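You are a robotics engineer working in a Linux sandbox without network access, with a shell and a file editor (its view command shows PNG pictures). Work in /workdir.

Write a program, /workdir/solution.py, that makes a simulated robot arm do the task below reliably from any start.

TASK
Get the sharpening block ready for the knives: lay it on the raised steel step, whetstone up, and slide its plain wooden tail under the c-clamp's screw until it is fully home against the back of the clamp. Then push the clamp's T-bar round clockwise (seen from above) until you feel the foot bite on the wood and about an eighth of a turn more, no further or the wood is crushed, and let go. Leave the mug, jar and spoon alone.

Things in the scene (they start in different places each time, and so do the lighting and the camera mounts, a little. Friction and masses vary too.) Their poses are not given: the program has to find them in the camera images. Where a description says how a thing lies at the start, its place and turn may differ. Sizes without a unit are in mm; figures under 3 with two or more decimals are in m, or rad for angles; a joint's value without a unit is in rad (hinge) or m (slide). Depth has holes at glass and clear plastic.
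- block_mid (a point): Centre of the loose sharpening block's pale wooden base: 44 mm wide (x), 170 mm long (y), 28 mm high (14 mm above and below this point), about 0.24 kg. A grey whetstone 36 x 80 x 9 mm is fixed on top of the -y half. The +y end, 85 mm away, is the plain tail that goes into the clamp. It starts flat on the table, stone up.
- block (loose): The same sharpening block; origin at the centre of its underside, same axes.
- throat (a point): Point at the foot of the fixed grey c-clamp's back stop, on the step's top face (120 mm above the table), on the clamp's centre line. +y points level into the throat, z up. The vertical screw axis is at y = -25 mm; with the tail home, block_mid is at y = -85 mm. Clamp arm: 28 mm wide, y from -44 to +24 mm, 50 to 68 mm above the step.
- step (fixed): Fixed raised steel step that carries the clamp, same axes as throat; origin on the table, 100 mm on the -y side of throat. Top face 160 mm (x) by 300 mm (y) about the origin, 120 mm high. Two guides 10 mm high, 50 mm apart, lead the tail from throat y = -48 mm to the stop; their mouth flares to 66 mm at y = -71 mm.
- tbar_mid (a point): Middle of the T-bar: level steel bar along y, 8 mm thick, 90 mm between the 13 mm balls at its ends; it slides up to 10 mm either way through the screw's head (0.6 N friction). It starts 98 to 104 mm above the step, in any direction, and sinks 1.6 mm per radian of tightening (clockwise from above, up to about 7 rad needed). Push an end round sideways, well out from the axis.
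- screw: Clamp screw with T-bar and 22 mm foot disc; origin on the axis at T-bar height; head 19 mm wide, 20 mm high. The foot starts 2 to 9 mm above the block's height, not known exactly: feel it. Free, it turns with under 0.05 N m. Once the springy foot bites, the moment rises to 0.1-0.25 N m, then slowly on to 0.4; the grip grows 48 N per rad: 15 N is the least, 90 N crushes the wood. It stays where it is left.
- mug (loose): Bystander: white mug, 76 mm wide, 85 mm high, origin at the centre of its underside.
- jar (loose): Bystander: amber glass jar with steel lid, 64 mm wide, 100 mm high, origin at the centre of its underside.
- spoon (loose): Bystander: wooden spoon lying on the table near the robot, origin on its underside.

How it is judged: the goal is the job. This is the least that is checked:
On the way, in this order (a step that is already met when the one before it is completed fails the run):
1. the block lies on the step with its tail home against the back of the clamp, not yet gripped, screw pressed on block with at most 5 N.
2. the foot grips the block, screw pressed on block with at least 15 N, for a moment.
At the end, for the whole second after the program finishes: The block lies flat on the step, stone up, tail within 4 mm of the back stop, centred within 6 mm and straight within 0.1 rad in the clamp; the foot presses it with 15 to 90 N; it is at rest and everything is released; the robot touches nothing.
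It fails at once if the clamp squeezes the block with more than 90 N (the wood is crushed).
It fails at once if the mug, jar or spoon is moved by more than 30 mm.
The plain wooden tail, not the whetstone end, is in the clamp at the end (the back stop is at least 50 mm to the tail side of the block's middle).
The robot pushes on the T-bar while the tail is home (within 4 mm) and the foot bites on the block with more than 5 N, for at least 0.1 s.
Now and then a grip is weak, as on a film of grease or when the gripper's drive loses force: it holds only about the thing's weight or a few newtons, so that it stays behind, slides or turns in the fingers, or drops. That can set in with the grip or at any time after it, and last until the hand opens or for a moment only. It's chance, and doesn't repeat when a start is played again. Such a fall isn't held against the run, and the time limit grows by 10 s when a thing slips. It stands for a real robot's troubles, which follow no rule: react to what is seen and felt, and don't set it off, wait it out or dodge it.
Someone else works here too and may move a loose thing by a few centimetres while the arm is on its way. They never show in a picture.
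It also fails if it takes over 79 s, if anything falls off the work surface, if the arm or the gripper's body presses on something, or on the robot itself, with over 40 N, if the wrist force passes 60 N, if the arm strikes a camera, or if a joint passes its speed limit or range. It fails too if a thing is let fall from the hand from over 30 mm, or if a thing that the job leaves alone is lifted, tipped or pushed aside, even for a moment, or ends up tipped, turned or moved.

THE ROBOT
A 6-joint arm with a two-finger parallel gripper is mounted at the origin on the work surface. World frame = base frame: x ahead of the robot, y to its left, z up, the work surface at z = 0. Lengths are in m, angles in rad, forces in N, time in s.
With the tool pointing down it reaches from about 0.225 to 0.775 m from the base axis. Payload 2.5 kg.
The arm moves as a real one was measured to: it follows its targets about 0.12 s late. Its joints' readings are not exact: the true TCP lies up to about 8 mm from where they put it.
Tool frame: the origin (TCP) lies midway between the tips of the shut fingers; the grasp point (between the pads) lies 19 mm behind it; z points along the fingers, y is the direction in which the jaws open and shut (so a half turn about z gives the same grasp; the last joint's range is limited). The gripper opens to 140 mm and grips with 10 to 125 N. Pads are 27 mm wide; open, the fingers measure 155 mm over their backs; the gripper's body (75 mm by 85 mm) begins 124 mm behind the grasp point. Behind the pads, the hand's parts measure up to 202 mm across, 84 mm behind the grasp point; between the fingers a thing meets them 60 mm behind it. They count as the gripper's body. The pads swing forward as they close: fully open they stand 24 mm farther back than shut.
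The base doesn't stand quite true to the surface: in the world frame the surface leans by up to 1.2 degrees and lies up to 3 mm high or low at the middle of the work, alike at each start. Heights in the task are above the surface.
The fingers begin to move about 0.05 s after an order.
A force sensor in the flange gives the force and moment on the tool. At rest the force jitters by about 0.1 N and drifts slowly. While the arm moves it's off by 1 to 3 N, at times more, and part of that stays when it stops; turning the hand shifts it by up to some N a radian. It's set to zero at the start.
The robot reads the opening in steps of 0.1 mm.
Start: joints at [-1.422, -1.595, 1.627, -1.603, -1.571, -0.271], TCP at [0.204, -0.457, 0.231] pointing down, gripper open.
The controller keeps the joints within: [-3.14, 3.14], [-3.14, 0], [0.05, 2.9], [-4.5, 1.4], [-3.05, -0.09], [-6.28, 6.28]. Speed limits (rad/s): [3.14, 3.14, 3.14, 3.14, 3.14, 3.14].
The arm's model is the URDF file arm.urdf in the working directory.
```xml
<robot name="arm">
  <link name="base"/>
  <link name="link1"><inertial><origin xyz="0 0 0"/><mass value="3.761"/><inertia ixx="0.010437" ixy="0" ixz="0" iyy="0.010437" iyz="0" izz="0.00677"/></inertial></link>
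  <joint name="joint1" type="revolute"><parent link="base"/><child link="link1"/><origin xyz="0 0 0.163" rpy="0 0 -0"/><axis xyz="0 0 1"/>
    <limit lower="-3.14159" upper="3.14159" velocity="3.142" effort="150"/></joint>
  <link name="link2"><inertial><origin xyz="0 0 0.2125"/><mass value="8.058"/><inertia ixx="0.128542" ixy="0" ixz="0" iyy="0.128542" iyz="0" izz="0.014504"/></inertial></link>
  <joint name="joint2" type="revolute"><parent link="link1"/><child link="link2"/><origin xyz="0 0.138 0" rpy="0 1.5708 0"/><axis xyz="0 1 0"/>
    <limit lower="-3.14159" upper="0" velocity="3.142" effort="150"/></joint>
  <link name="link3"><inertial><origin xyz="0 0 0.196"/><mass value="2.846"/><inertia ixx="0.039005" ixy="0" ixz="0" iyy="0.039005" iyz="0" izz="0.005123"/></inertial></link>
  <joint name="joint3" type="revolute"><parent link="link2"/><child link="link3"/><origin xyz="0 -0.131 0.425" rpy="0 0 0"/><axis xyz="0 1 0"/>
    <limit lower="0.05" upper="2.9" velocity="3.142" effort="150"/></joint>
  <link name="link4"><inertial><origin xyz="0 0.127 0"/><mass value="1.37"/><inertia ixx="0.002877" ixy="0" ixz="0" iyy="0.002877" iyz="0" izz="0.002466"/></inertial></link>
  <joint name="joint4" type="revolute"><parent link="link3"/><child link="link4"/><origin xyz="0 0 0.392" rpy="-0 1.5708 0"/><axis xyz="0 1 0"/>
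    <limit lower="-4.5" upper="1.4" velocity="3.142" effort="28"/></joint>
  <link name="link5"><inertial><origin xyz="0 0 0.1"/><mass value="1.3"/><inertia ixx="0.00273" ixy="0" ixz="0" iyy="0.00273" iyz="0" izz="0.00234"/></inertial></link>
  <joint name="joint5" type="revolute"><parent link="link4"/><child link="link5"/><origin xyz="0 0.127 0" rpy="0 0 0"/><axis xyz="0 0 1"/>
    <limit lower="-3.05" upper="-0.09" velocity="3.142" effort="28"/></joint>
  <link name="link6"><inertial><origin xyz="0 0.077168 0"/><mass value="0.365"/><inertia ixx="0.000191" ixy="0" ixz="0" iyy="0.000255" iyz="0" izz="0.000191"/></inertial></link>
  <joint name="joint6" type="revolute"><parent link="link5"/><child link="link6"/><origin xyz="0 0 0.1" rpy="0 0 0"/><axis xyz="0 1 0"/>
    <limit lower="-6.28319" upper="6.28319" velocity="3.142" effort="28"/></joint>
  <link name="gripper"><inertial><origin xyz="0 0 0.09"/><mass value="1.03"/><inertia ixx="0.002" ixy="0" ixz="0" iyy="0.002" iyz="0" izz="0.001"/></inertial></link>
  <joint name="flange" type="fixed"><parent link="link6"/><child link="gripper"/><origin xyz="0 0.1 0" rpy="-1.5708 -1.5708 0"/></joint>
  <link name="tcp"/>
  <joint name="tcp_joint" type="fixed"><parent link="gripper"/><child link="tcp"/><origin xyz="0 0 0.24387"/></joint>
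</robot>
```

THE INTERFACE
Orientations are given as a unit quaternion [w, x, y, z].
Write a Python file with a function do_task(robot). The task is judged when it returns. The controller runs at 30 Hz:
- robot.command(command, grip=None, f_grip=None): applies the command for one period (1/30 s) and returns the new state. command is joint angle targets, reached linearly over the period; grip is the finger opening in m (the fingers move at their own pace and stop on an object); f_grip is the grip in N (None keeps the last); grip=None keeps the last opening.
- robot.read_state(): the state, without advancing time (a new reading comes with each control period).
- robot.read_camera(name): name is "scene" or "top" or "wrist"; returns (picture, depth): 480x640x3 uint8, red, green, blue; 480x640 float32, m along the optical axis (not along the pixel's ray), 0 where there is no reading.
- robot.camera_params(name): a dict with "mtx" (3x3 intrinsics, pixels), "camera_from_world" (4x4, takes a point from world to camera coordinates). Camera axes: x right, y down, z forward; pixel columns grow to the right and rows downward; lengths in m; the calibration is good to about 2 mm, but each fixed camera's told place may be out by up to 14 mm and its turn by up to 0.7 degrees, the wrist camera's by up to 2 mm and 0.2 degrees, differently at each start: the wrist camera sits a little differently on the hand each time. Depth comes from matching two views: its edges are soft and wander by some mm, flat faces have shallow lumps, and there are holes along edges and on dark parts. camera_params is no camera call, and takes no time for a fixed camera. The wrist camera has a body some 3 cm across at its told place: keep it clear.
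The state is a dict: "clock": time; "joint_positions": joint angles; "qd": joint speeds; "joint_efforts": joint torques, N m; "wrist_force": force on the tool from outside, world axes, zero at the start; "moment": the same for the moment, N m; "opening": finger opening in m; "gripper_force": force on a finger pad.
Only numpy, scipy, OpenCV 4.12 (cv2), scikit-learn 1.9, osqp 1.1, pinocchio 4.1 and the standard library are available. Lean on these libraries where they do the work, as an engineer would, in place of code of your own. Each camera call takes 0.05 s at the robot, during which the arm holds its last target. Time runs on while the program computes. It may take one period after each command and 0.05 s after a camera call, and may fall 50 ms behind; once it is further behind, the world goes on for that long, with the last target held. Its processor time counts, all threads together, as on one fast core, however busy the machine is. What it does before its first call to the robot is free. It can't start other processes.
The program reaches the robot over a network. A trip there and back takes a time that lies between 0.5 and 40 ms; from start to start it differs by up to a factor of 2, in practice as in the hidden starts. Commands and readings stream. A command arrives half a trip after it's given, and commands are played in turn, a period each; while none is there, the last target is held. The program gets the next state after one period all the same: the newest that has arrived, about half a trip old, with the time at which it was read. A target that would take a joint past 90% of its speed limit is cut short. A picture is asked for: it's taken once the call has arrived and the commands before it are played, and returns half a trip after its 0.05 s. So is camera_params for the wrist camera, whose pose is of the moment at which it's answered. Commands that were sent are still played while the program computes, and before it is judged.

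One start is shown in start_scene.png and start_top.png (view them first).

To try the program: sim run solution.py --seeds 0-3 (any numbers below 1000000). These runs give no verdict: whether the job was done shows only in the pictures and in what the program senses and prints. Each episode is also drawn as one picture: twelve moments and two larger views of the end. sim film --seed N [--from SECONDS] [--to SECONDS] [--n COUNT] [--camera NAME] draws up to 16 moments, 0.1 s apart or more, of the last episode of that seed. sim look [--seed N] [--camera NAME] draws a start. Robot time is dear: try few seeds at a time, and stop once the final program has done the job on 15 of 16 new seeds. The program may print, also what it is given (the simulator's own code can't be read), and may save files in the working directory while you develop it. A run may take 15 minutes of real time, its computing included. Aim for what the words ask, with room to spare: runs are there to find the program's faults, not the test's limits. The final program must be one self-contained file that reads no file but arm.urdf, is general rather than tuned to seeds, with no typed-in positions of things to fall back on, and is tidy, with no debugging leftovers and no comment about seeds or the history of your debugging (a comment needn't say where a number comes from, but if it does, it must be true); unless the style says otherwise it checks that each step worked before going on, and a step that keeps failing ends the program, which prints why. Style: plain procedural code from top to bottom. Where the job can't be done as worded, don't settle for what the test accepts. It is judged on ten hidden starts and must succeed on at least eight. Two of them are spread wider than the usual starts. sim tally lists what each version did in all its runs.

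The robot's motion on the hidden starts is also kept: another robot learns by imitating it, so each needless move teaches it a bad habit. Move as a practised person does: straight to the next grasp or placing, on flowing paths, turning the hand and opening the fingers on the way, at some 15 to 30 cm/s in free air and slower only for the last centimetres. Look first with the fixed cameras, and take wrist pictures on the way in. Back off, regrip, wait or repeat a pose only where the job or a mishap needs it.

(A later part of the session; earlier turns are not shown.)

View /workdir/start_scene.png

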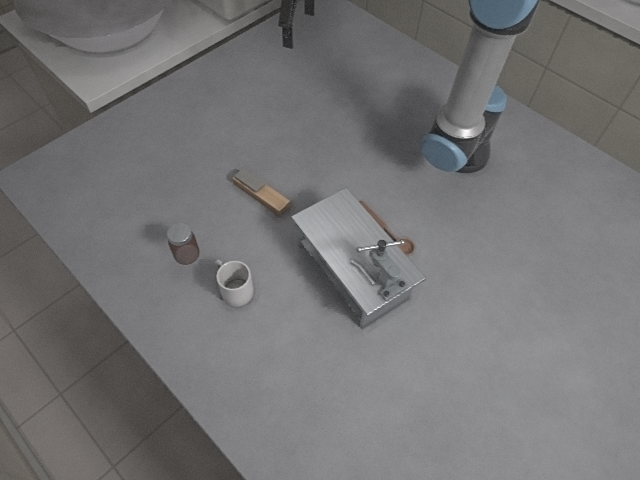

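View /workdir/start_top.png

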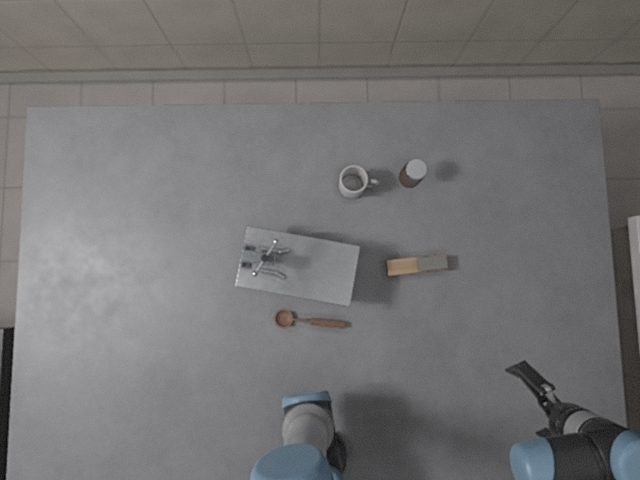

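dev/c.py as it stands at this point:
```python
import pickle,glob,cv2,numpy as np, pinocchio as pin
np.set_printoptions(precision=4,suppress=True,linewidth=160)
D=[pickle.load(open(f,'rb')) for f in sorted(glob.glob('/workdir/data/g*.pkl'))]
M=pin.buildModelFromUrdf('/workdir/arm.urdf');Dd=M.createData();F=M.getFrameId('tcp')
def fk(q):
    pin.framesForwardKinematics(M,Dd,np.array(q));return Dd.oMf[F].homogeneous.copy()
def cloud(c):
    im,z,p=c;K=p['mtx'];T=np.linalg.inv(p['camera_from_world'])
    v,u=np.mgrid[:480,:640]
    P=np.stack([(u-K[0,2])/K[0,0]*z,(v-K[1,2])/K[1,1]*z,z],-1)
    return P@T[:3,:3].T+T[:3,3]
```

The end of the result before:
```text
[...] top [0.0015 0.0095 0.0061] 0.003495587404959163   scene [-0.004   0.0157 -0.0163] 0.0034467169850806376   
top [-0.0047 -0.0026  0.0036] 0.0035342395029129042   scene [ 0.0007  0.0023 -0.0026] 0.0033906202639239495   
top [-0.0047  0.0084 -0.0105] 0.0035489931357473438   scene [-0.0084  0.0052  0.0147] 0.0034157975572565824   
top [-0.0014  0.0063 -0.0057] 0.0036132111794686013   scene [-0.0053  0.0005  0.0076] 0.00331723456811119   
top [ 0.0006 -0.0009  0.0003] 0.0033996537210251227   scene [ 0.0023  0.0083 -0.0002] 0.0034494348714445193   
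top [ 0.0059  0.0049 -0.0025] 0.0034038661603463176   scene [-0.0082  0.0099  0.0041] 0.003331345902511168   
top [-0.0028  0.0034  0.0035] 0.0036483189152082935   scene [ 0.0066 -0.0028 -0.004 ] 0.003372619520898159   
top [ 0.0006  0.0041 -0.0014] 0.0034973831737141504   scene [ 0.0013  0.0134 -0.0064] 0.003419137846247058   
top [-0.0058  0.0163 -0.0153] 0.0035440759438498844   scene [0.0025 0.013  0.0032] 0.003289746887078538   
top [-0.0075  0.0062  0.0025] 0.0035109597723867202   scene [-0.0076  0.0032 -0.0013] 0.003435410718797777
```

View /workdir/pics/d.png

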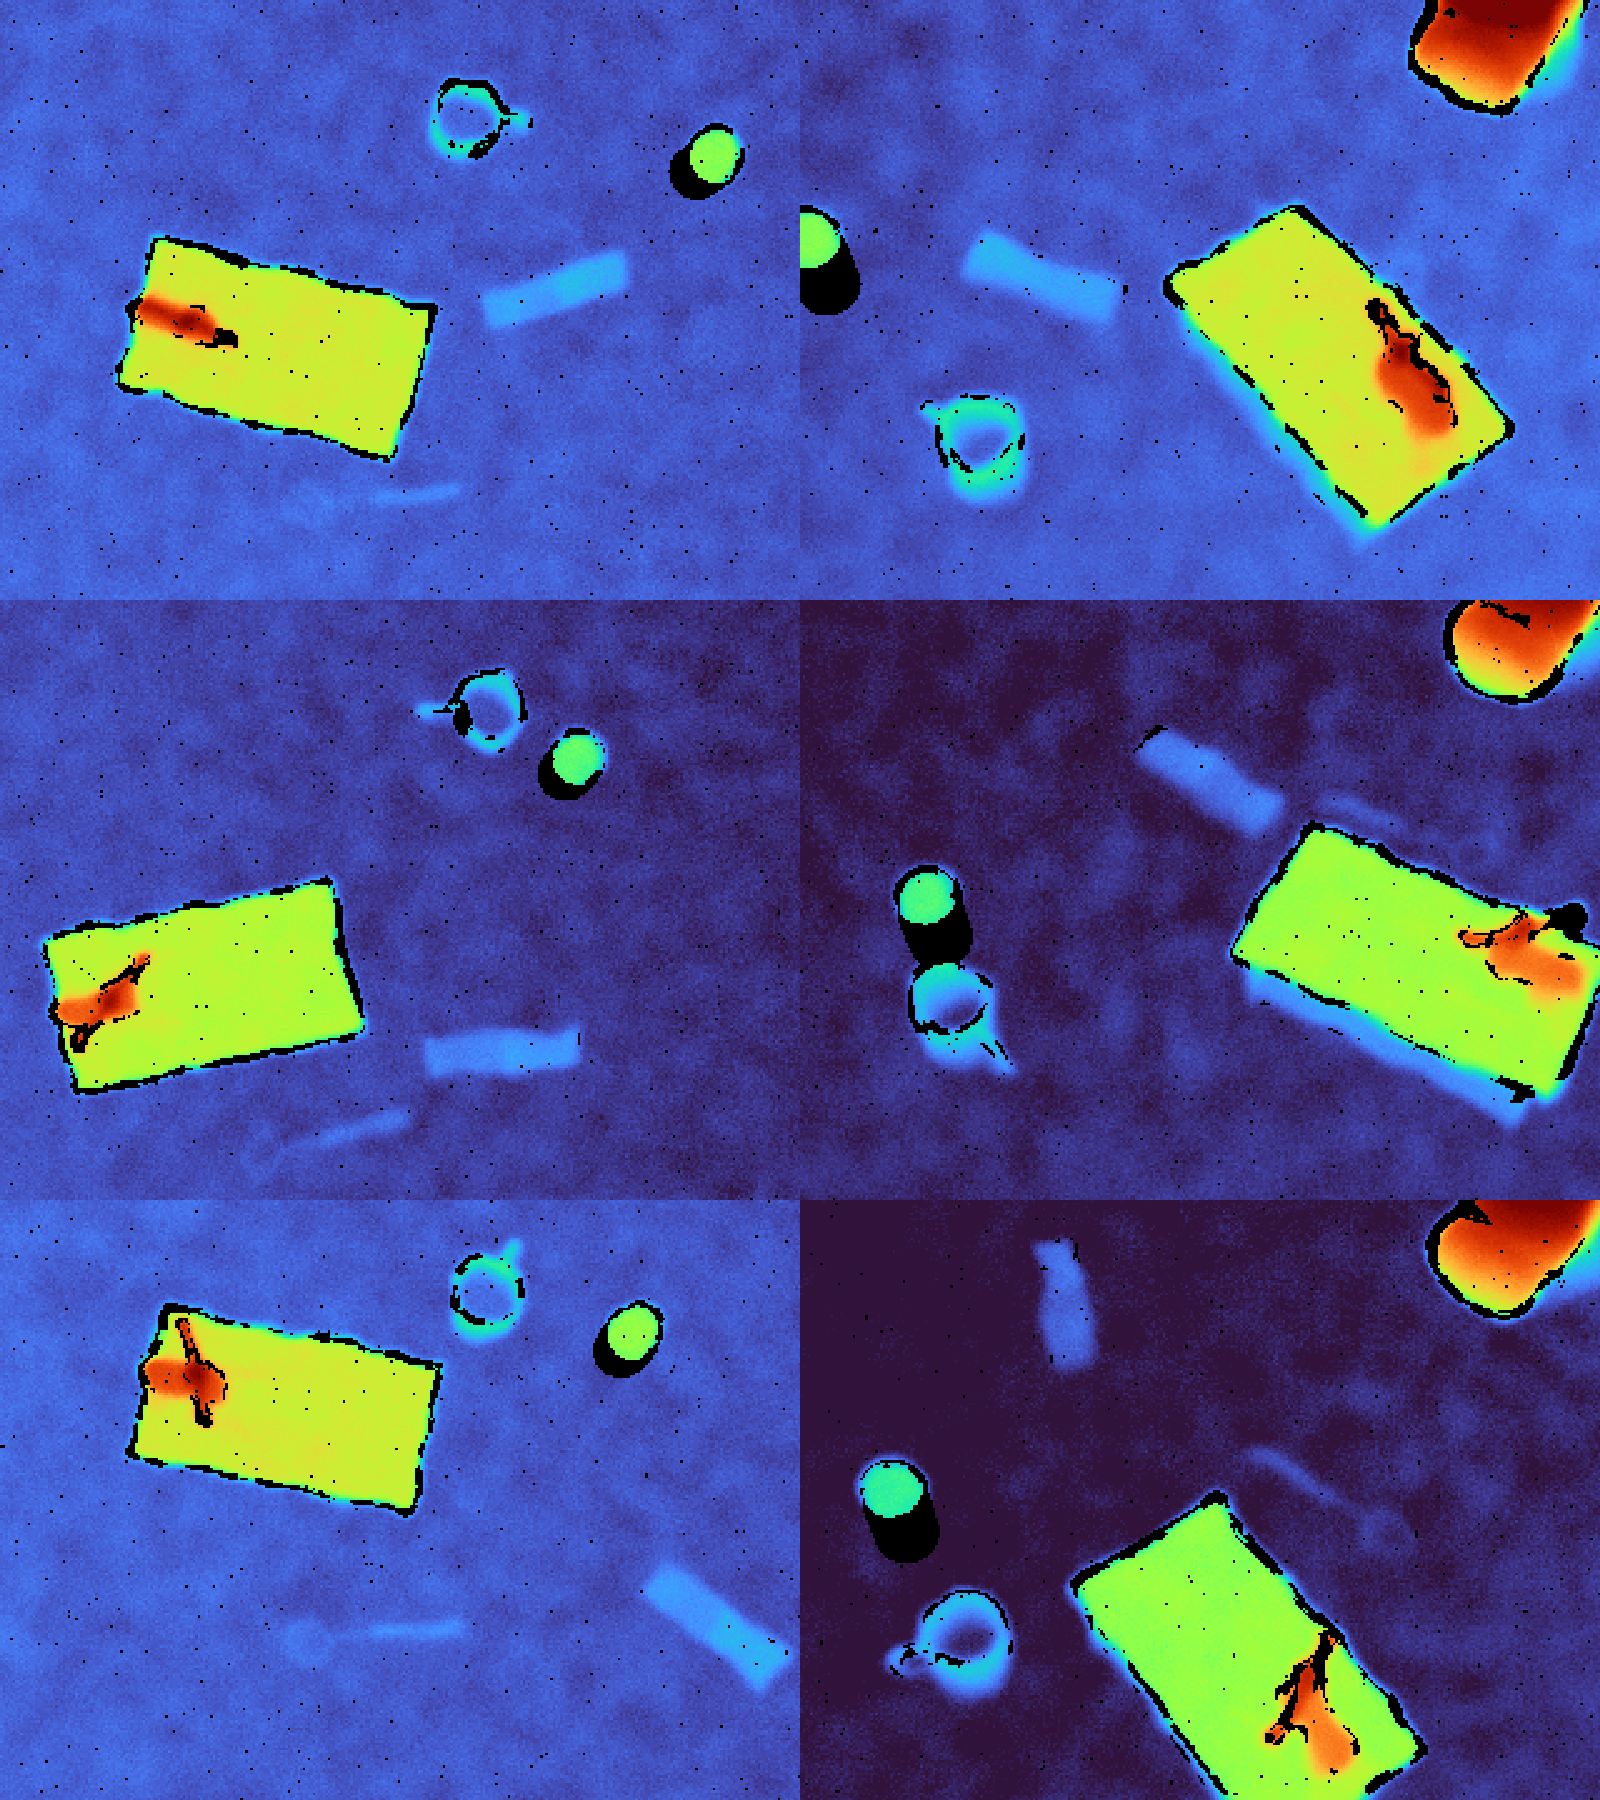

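```bash
cd /workdir; cat > dev/base.py <<'E'
import numpy as np, cv2, pickle, pinocchio as pin
from scipy.spatial.transform import Rotation as Rot
M=pin.buildModelFromUrdf('/workdir/arm.urdf');Dd=M.createData();F=M.getFrameId('tcp')
def fk(q):
    pin.framesForwardKinematics(M,Dd,np.array(q));return Dd.oMf[F].homogeneous.copy()
def ik(p,R,q):
    q=q.copy()
    for i in range(20):
        T=fk(q);e=np.r_[p-T[:3,3],pin.log3(R@T[:3,:3].T)]
        if abs(e).max()<1e-6:break
        J=pin.computeFrameJacobian(M,Dd,q,F,pin.LOCAL_WORLD_ALIGNED);q+=np.linalg.solve(J,e)
    return q
def down(yaw):
    c,s=np.cos(yaw),np.sin(yaw);return np.array([[c,s,0],[s,-c,0],[0,0,-1.]])
def cloud(c):
    im,z,p=c;K=p['mtx'];T=np.linalg.inv(p['camera_from_world'])
    v,u=np.mgrid[:480,:640]
    P=np.stack([(u-K[0,2])/K[0,0]*z,(v-K[1,2])/K[1,1]*z,z],-1)
    return P@T[:3,:3].T+T[:3,3]
def coarse(c):
    P=cloud(c);z=c[1]
    ok=(z>0)&(P[...,0]>.2)&(P[...,0]<.9)&(abs(P[...,1])<.55)
    Q=P[ok&(abs(P[...,2])<.03)][::20]
    for i in range(3):
        A=np.c_[Q[:,:2],np.ones(len(Q))];k=np.linalg.lstsq(A,Q[:,2],rcond=None)[0];r=Q[:,2]-A@k;Q=Q[abs(r)<2.5*r.std()]
    h=P[...,2]-P[...,:2]@k[:2]-k[2]
    n,l,st,_=cv2.connectedComponentsWithStats((ok&(abs(h-.12)<.012)).astype(np.uint8))
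    m=l==1+np.argmax(st[1:,4]);(cx,cy),(a,b),an=cv2.minAreaRect(P[m][:,:2].astype(np.float32))
    an=np.radians(an)+(np.pi/2 if b>a else 0);u=np.array([np.cos(an),np.sin(an)]);cs=np.array([cx,cy])
    hi=P[ok&(h>.16)&(h<.25)&(np.linalg.norm(P[...,:2]-cs,axis=2)<.16)][:,:2]
    if (np.median(hi,0)-cs)@u<0:u=-u
    n,l,st,_=cv2.connectedComponentsWithStats(cv2.morphologyEx((ok&(h>.018)&(h<.048)).astype(np.uint8),cv2.MORPH_OPEN,np.ones((5,5))))
    m=l==1+np.argmax(st[1:,4]);Q=P[m][:,:2];cb=Q.mean(0);w=np.linalg.eigh(np.cov(Q.T))[1][:,1]
    col=c[0][m].astype(float);red=(col[:,0]-col[:,2]);
    if ((Q-cb)@w)@(red-red.mean())<0:w=-w
    return cs,u,cb,w
class Arm:
    def __init__(s,r):
        s.r=r;s.s=r.read_state();s.q=s.s['joint_positions'].copy();T=fk(s.q);s.p=T[:3,3];s.yaw=np.arctan2(T[1,0],T[0,0]);s.log=[];s.pics=[];s.tag=''
    def go(s,p,yaw,**k):
        s.p=np.array(p);s.yaw=yaw;s.q=ik(s.p,down(yaw),s.q);s.s=s.r.command(s.q,**k);s.log.append(dict(s.s,p=s.p,yaw=yaw,tag=s.tag,qc=s.q))
    def move(s,p,yaw,T,**k):
        p0,y0=s.p,s.yaw;n=int(T*30)
        for i in range(1,n+1):
            t=i/n;t=t**3*(10-15*t+6*t*t);s.go(p0+(np.array(p)-p0)*t,y0+(yaw-y0)*t,**k)
    def wait(s,T,**k):
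        for i in range(int(T*30)):s.go(s.p,s.yaw,**k)
    def pic(s,n='wrist'):
        c=s.r.read_camera(n)+(s.r.camera_params(n),);s.pics.append(c);return c
E
cat > dev/e1.py <<'E'
import sys;sys.path.insert(0,'/workdir/dev')
from base import *
def do_task(robot):
    a=Arm(robot);cs,u,cb,w=coarse(a.pic('top'));print(cs,u,cb,w)
    yb=np.arctan2(w[1],w[0]);ys=np.arctan2(u[1],u[0])
    g=cb-.035*w
    a.move([*g,.16],yb,2.2,grip=.075);a.wait(.4);a.pic()
    a.move([*g,.08],yb,.8);a.wait(.4);a.pic()
    a.move([*g,.25],yb,1.2)
    th=cs+.1*u
    a.move([*(th-.2*u),.20],ys,1.5,grip=.044);a.wait(.4);a.pic()
    a.move([*(th-.2*u),.15],ys,1.);a.wait(.4);a.pic()
    a.move([*(th-.14*u),.25],ys,1.);a.wait(.4);a.pic()
    a.move([*(th-.08*u),.27],ys,1.,grip=0);a.wait(.4);a.pic()
    c=th-.025*u
    a.move([*(c+[.038,0]),.27],ys,1.);a.wait(1);a.pic()
    an=0
    for om,rot in [(.5,0),(1,0),(2,0),(1,1)]:
        a.tag='c%g_%d'%(om,rot);n=int((6.28 if not rot else 4)/om*30)
        for i in range(n):
            d=om/30*min(1,(i+1)/10,(n-i)/10);an-=d
            a.go([*(c+.038*np.array([np.cos(an),np.sin(an)])),.27],a.yaw-d*rot)
        a.tag='';a.wait(1.5)
    pickle.dump((a.log,a.pics),open('/workdir/data/e1.pkl','wb'))
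E
cat > dev/plot.py <<'E'
import numpy as np,cv2
def plot(fn,t,rows,W=1500,H=220):
    out=[]
    for name,Y in rows:
        Y=np.array(Y,float).reshape(len(t),-1);im=np.full((H,W,3),255,np.uint8);lo,hi=np.nanmin(Y),np.nanmax(Y)+1e-9
        x=60+(t-t[0])/(t[-1]-t[0])*(W-70)
        st=10**np.floor(np.log10((hi-lo)/2));st*=2 if (hi-lo)/st>10 else 1
        for g in np.arange(np.ceil(lo/st)*st,hi,st):
            y=int(H-15-(g-lo)/(hi-lo)*(H-30));cv2.line(im,(60,y),(W,y),(220,220,220));cv2.putText(im,'%.4g'%round(g,8),(2,y+4),0,.4,(0,0,0))
        for g in np.arange(np.ceil(t[0]),t[-1],1 if t[-1]-t[0]<30 else 2):
            xx=int(60+(g-t[0])/(t[-1]-t[0])*(W-70));cv2.line(im,(xx,0),(xx,H),(220,220,220));cv2.putText(im,'%d'%g,(xx,H-3),0,.4,(0,0,0))
        for j in range(Y.shape[1]):
            cv2.polylines(im,[np.c_[x,H-15-(np.nan_to_num(Y[:,j],nan=lo)-lo)/(hi-lo)*(H-30)].astype(np.int32)],False,[(0,0,220),(0,150,0),(220,0,0),(0,0,0),(200,0,200),(0,160,200)][j%6],1,cv2.LINE_AA)
        cv2.putText(im,name,(70,14),0,.5,(0,0,0));out.append(im)
    cv2.imwrite(fn,np.vstack(out))
E
sim run dev/e1.py --seeds 1-1; cat > dev/v3.py <<'E'
from base import *;from plot import plot
L,P=pickle.load(open('/workdir/data/e1.pkl','rb'))
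g=lambda k:np.array([l[k] for l in L]);t=g('clock')
p=np.array([fk(q)[:3,3] for q in g('joint_positions')])
plot('/workdir/pics/p.png',t,[('F',g('wrist_force')),('M',g('moment')),('Mz',g('moment')[:,2]),('p',p),('err',p-g('p')),('qd',g('qd'))])
o=[]
for c in P[1:7]:
    h=np.clip((cloud(c)[...,2]+.02)/.26*255,0,255).astype(np.uint8);d=cv2.applyColorMap(h,cv2.COLORMAP_TURBO);d[c[1]==0]=0
    o.append(np.vstack([c[0][:,:,::-1],d]))
cv2.imwrite('/workdir/pics/w.png',np.vstack([np.hstack(o[:3]),np.hstack(o[3:])]))
E
cd dev; python3 v3.py
```

View /workdir/pics/w.png

View /workdir/pics/p.png

```text
seed 1: ran (46.95 s, 0.06 s of it while the program computed)
  peaks (forces smoothed over 0.04 s; joint_speed as a share of its limit): {'wrist_N': 0.95, 'joint_speed': 0.55}
  printed:
    [0.47251067 0.18314998] [-0.22356379  0.9746893 ] [ 0.40238325 -0.13675125] [-0.06200234  0.998076  ]
seed 1 drawn, picture: /workdir/pics/film_24_1.png
1 run
```

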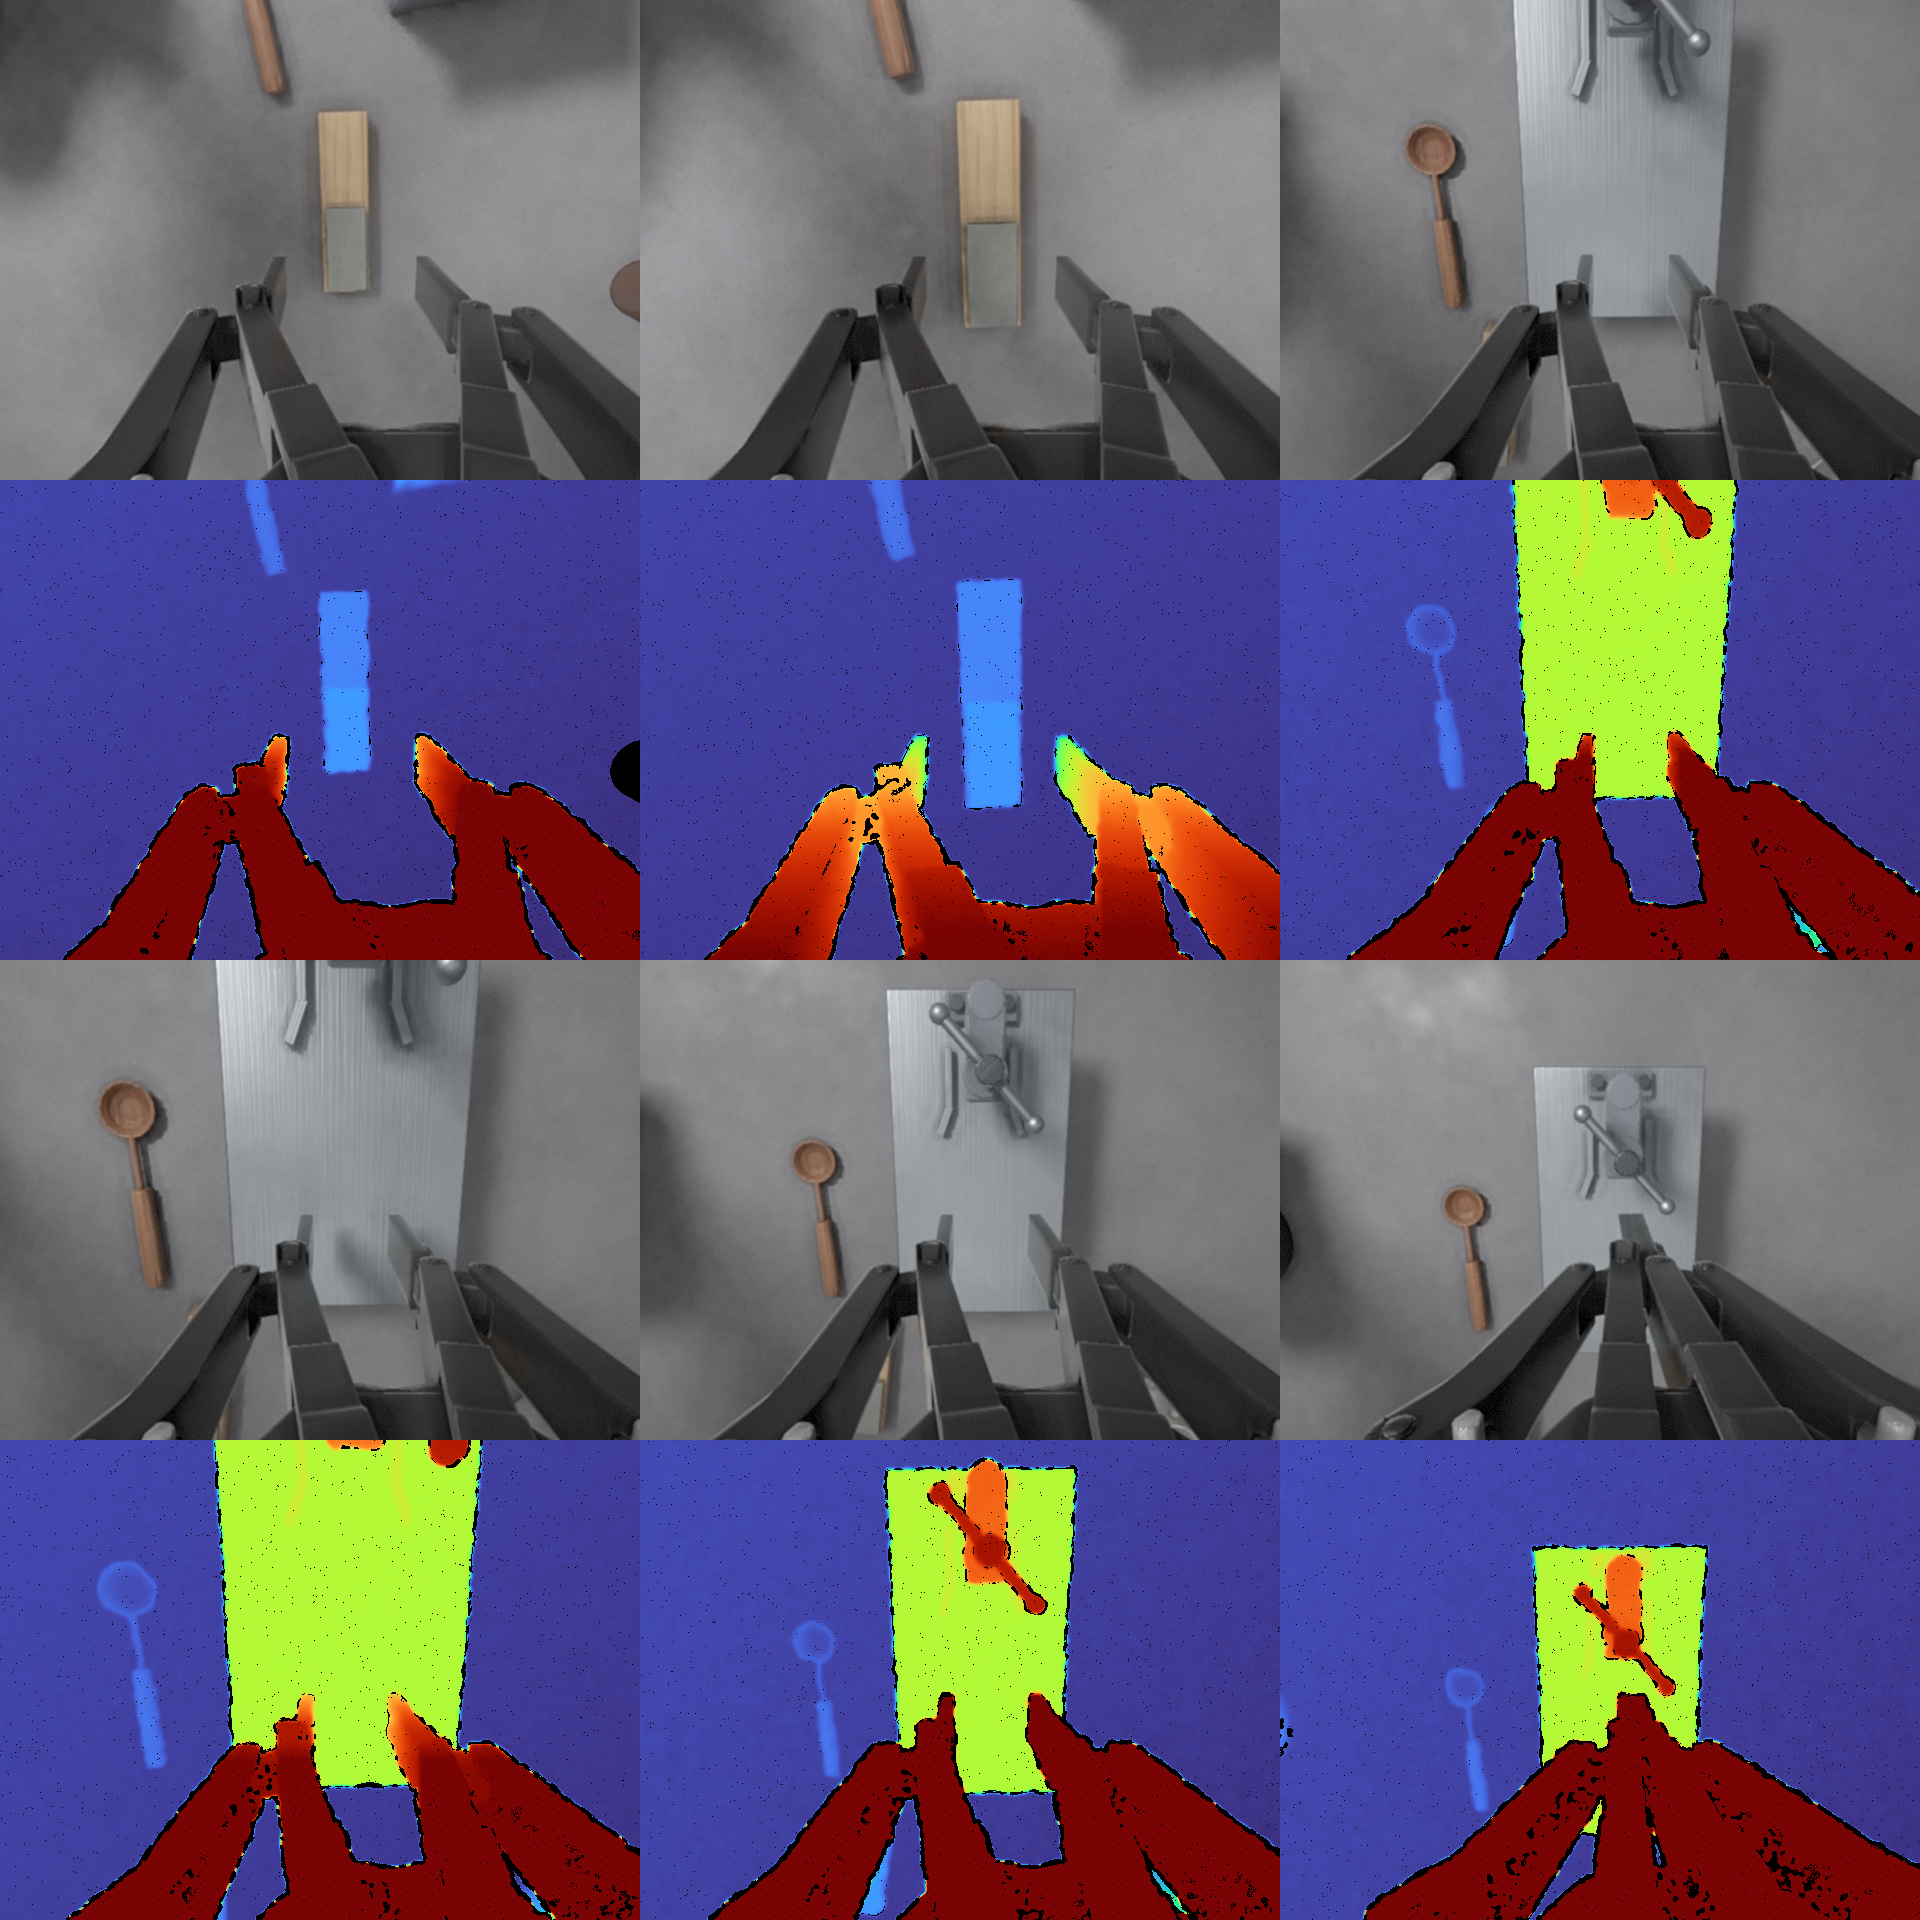

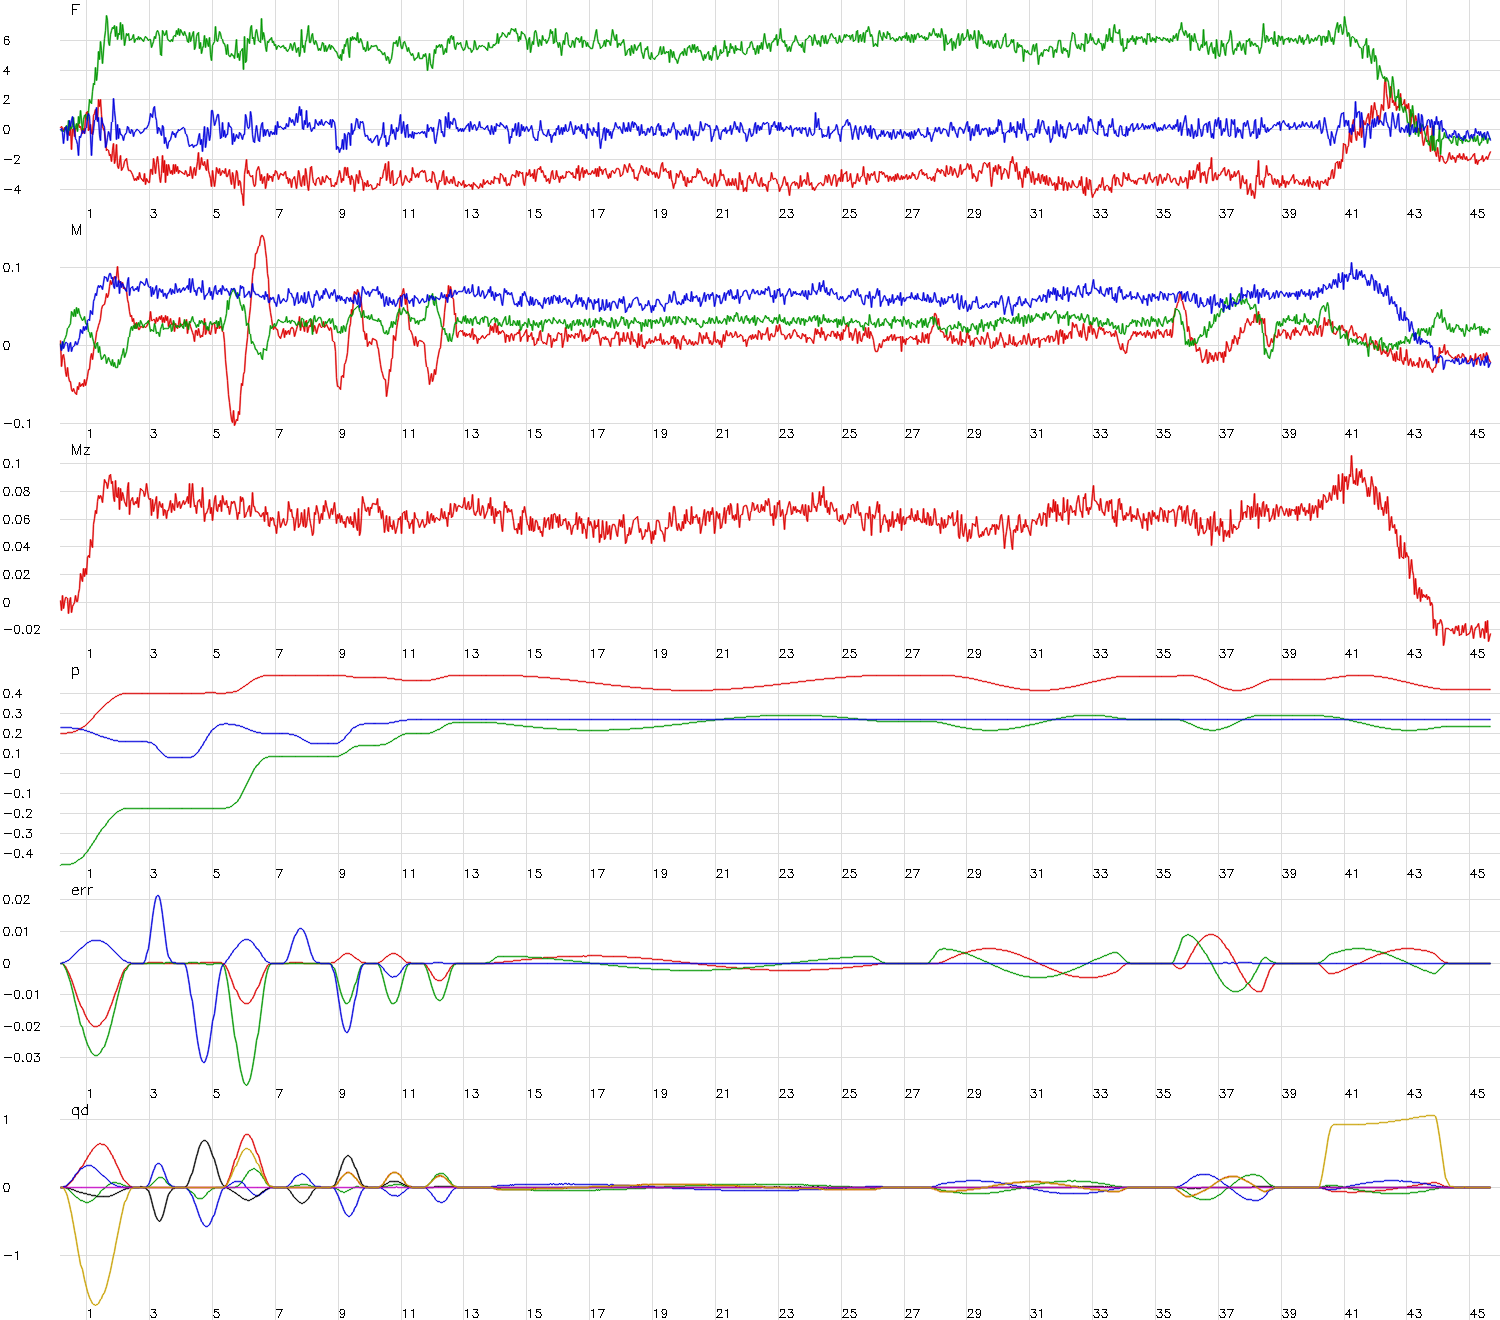

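```bash
cd /workdir/dev; cat > v4.py <<'E'
from base import *;import glob
np.set_printoptions(precision=4,suppress=True,linewidth=160)
L,P=pickle.load(open('/workdir/data/e1.pkl','rb'))
c=P[6];Q=cloud(c);m=(c[1]>0)&(abs(Q[...,2]-.12)<.012);A=Q[m]
for i in range(4):
    k=np.linalg.lstsq(np.c_[A[:,:2],np.ones(len(A))],A[:,2],rcond=None)[0];r=A[:,2]-A[:,:2]@k[:2]-k[2];A=A[abs(r)<2.5*r.std()]
print(k,r.std())
h=Q[...,2]-Q[...,:2]@k[:2]-k[2]
for v in range(110,260,5):print(v,(h[v,296:396:4]*1000).round().astype(int))
print(Q[153,302],Q[246,387],np.linalg.norm(Q[153,302]-Q[246,387]))
g=lambda k:np.array([l[k] for l in L]);t=g('clock');print(np.c_[t,g('opening')][:25:2].T)
X=np.array([[ 0.0011,-0.9761,-0.2172,0.0715],[1.,0.0008,0.0015,-0.0173],[-0.0013,-0.2172,0.9761,-0.2247],[0,0,0,1]])
for i in (1,3,6):
    c=P[i];Q=cloud((c[0],c[1],dict(mtx=c[2]['mtx'],camera_from_world=np.linalg.inv(X))))
    ok=cv2.erode(((c[1]>0)&(Q[...,2]<.01)).astype(np.uint8),np.ones((3,3)))>0;Q=Q[ok]
    print('pic',i)
    for z in np.arange(.0,-.15,-.015):
        q=Q[(Q[:,2]<z)&(Q[:,2]>z-.015)&(Q[:,0]<.035)]
        if len(q):print(round(z,3),np.percentile(q[:,1],[.5,99.5]),np.percentile(q[:,0],99))
for f in sorted(glob.glob('/workdir/data/g*.pkl')):
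    cs,u,cb,w=coarse(pickle.load(open(f,'rb'))['top']);n=np.array([u[1],-u[0]]);th=cs+.1*u
    print(th,np.degrees(np.arctan2(u[1],u[0])).round(),cb,'rel',np.array([(cb-th)@n,(cb-th)@u]),np.degrees(np.arctan2(-w@n,w@u)).round())
E
python3 v4.py
```

```text
[-0.0079  0.0035  0.1197] 0.000908634481033964
110 [-11  -8  -3  -2  -5  -4   0   1   0  -3  -2  -5  -1   3   3   4   6   4   4   1  -2  -3   0   0  -2]
115 [  1   1   0   4   9   9  11   9   7   9  28  45  45 377 377  12  11  13  11   5   1   1   1  -1   2]
120 [-1  0  0  4 11 12 13 10 12 47 68 68 69 70 67 53 20 13 13  4  1 -1  0  1  0]
125 [ 1  0  0  3 10 14 14 10 54 69 68 69 69 68 69 69 54 14 14  5  1  1  1 -1 -2]
130 [-1 -1  0  3  8  8  9 16 68 68 70 69 68 70 69 69 60 14  9  8  0  0  0 -1  0]
135 [ 1  0  0  1  7  8  6 21 67 69 68 68 68 69 68 68 62 14  7  6  1  0  0  1  0]
140 [  0   2   4  -1  -1  -1 377  21  66  68  69  70  69  69  69  69 377   4   2   0  -1   0  -1   0  -1]
145 [ 16 377  71  26   0   1   1  19  67  69  68  70  69  68  69  67  32   0   0  -1   0   1   1   2  -1]
150 [ 87 105 104  96 377   0   0  14  65  69  67  68  69  69  67  67 377   0   0   1   0   0   2  -1   0]
155 [ 96 105 106 103 377   0  -1   7  64  69  68  68  68  67  69  68 377   1   1   1   0   0  -1   1   0]
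160 [377  98 101 104 102 377  13   5  59  68  67  67  69  68  69  68  59   4   6   4   1  -1   0   1   0]
165 [  1 377 377 100 103 100 377 377 377  67  69  69  68  69  67  67  60   5   9   4  -1   0   0   0   1]
170 [  0   0   7 377 100 103 103  90  62  67  67  67  69  68  67  68  61   4   9   3  -1  -1  -1   0   0]
175 [  2  -2   0   7  16  77 102 103  96  76  68  68  68  68  67  68  62   3   9   5  -1  -1   0  -1   2]
180 [ -1   0   1   7  10   6  72 103 104  99  79  71  70  70  70  68  51   2   9   8   1   0  -1   1  -2]
185 [377   0  -2   8   9   0  10 377 103 104  99  78  72  71  70  69 377   2   9   4   1  -1   0   1   0]
190 [  0   0   0   7  10   0   5  61  99 104 103 102  99  94  86  75  67  12   9   3   0   1   1   1   0]
195 [  0   0  -1   8   8   2  11  67  71  85 109 110 110 110 110 104  71  11   9   1   0  -1   0   0   0]
200 [ -1   0   0   8   9   0   1  37  68  80 109 111 111 110 109 109 377   8   9   3   0   0  -1   0   2]
205 [ -1  -1   0   8   6  -1   0  16  61  78 109 109 109 109 111 109  57   7  12   4   0  -1  -1   0   0]
210 [  0   0   1   9   6   0   0  25  67  77 108 110 111 111 109 108  78   9   9   4  -1   0   0   1   0]
215 [  0  -2   2   9   5  -1   0  22  66  69  79  97 105 106 102 105 104  97 377   6   0  -1   0  -1  -1]
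220 [ -1   1   3   9   5   0   0   0  12  11   8  19  29 377  12 377 377 104 101 377   1   0  -1  -1   0]
225 [  0   0   5  11   3   0   0   0   0  -2   1   0   0   0   1   0 377  95 104  97 377   4   0   0   0]
230 [ -1   2   9   6   2   1   1  -1   1  -1   1   0   0   0  -2   0   0 377 101 105  98 377   6  -1   0]
235 [  1   6   7   1   0   0   1  -1   1  -1   1   0  -1  -1  -1  -1   1  -1  41 102 103  96 377   8  -1]
240 [  1   0   0   0  -1   0   1  -1   0   0   0   1   1   1   0   0   0  -1   0 377 100 103 101  94 377]
245 [  1  -1  -2   0   0   1  -1   1   0   1   1  -1  -1   1   1   0   0   0   0   1 377  98 105 105  97]
250 [  1   0  -1   0   0   0   0   1   0   0   1   6   1   1   0   3   0   0   0   1  17  76 103 106  94]
255 [  0  -1   1   0   0   1   2   0   1   2  21 377 135 377 377 377 377 377   0   1   1  19 377 377  20]
[0.4222 0.2629 0.2246] [0.4958 0.2124 0.2213] 0.0892582378333246
[[0.15   0.2167 0.2833 0.35   0.4167 0.4833 0.55   0.6167 0.6833 0.75   0.8167 0.8833 0.95  ]
 [0.14   0.1321 0.1155 0.099  0.0822 0.0751 0.0749 0.0749 0.0749 0.0749 0.0749 0.0749 0.0749]]
pic 1
0.0 [-0.0442  0.0416] 0.01200647799321255
-0.015 [-0.0456  0.0443] 0.012189948417786624
-0.03 [-0.045   0.0428] 0.012285394131978825
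-0.045 [-0.0438  0.0447] 0.012499562287387762
-0.06 [-0.0697  0.0715] 0.015590550763457589
-0.075 [-0.0696  0.0689] 0.017001446460370228
-0.09 [-0.0679  0.0684] 0.011359276251676967
-0.105 [-0.0663  0.0656] 0.011388126162520726
-0.12 [-0.0652  0.0632] 0.011588733684828849
-0.135 [-0.0637  0.0605] 0.01626611910735761
pic 3
0.0 [-0.0277  0.0266] 0.0124417258546577
-0.015 [-0.0334  0.0285] 0.012134211202638483
-0.03 [-0.0299  0.0287] 0.012545212878698558
-0.045 [-0.044   0.0327] 0.013199820323657059
-0.06 [-0.051   0.0534] 0.017605001351290096
-0.075 [-0.0538  0.0514] 0.011827012918598256
-0.09 [-0.0556  0.0529] 0.011338524987489279
-0.105 [-0.0555  0.054 ] 0.01129245693335629
-0.12 [-0.0573  0.055 ] 0.011880636368948202
-0.135 [-0.0589  0.0553] 0.01629299307943518
pic 6
0.0 [-0.0073  0.0056] 0.011737334296241374
-0.015 [-0.0081  0.0114] 0.012243970150512278
-0.03 [-0.0084  0.0114] 0.012547003465323987
-0.045 [-0.0138  0.0202] 0.014321678775866119
-0.06 [-0.024   0.0294] 0.017678866988942638
-0.075 [-0.0341  0.0325] 0.01151958493172058
-0.09 [-0.0387  0.0366] 0.011294209843051099
-0.105 [-0.042   0.0401] 0.011365272814594424
-0.12 [-0.0477  0.0454] 0.011880665826316762
-0.135 [-0.0544  0.0512] 0.01633219688619595
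[0.5433 0.2087] 76.0 [ 0.5888 -0.1962] rel [ 0.1454 -0.3806] 34.0
[0.4502 0.2806] 103.0 [ 0.4024 -0.1368] rel [-0.1399 -0.3961] -9.0
[0.6802 0.2288] 79.0 [ 0.4302 -0.3358] rel [-0.1353 -0.6025] -28.0
[0.4725 0.1999] 92.0 [ 0.3724 -0.2377] rel [-0.1178 -0.4331] -1.0
[0.6472 0.3081] 78.0 [ 0.4741 -0.3277] rel [-0.0361 -0.658 ] -6.0
[0.6795 0.1775] 83.0 [ 0.5574 -0.1802] rel [-0.0764 -0.3701] -11.0
[0.5551 0.2782] 88.0 [ 0.5427 -0.2324] rel [ 0.0085 -0.5107] -10.0
[0.6388 0.1589] 83.0 [ 0.5234 -0.2348] rel [-0.0631 -0.4054] 23.0
[0.5744 0.1629] 97.0 [ 0.5198 -0.2547] rel [-0.1082 -0.4071] -15.0
[0.6588 0.1157] 99.0 [ 0.5562 -0.1209] rel [-0.138  -0.2178] -0.0
[0.5311 0.1229] 80.0 [ 0.5302 -0.323 ] rel [ 0.0737 -0.4397] 24.0
[0.4726 0.322 ] 78.0 [ 0.5327 -0.1367] rel [ 0.1548 -0.436 ] -4.0
```

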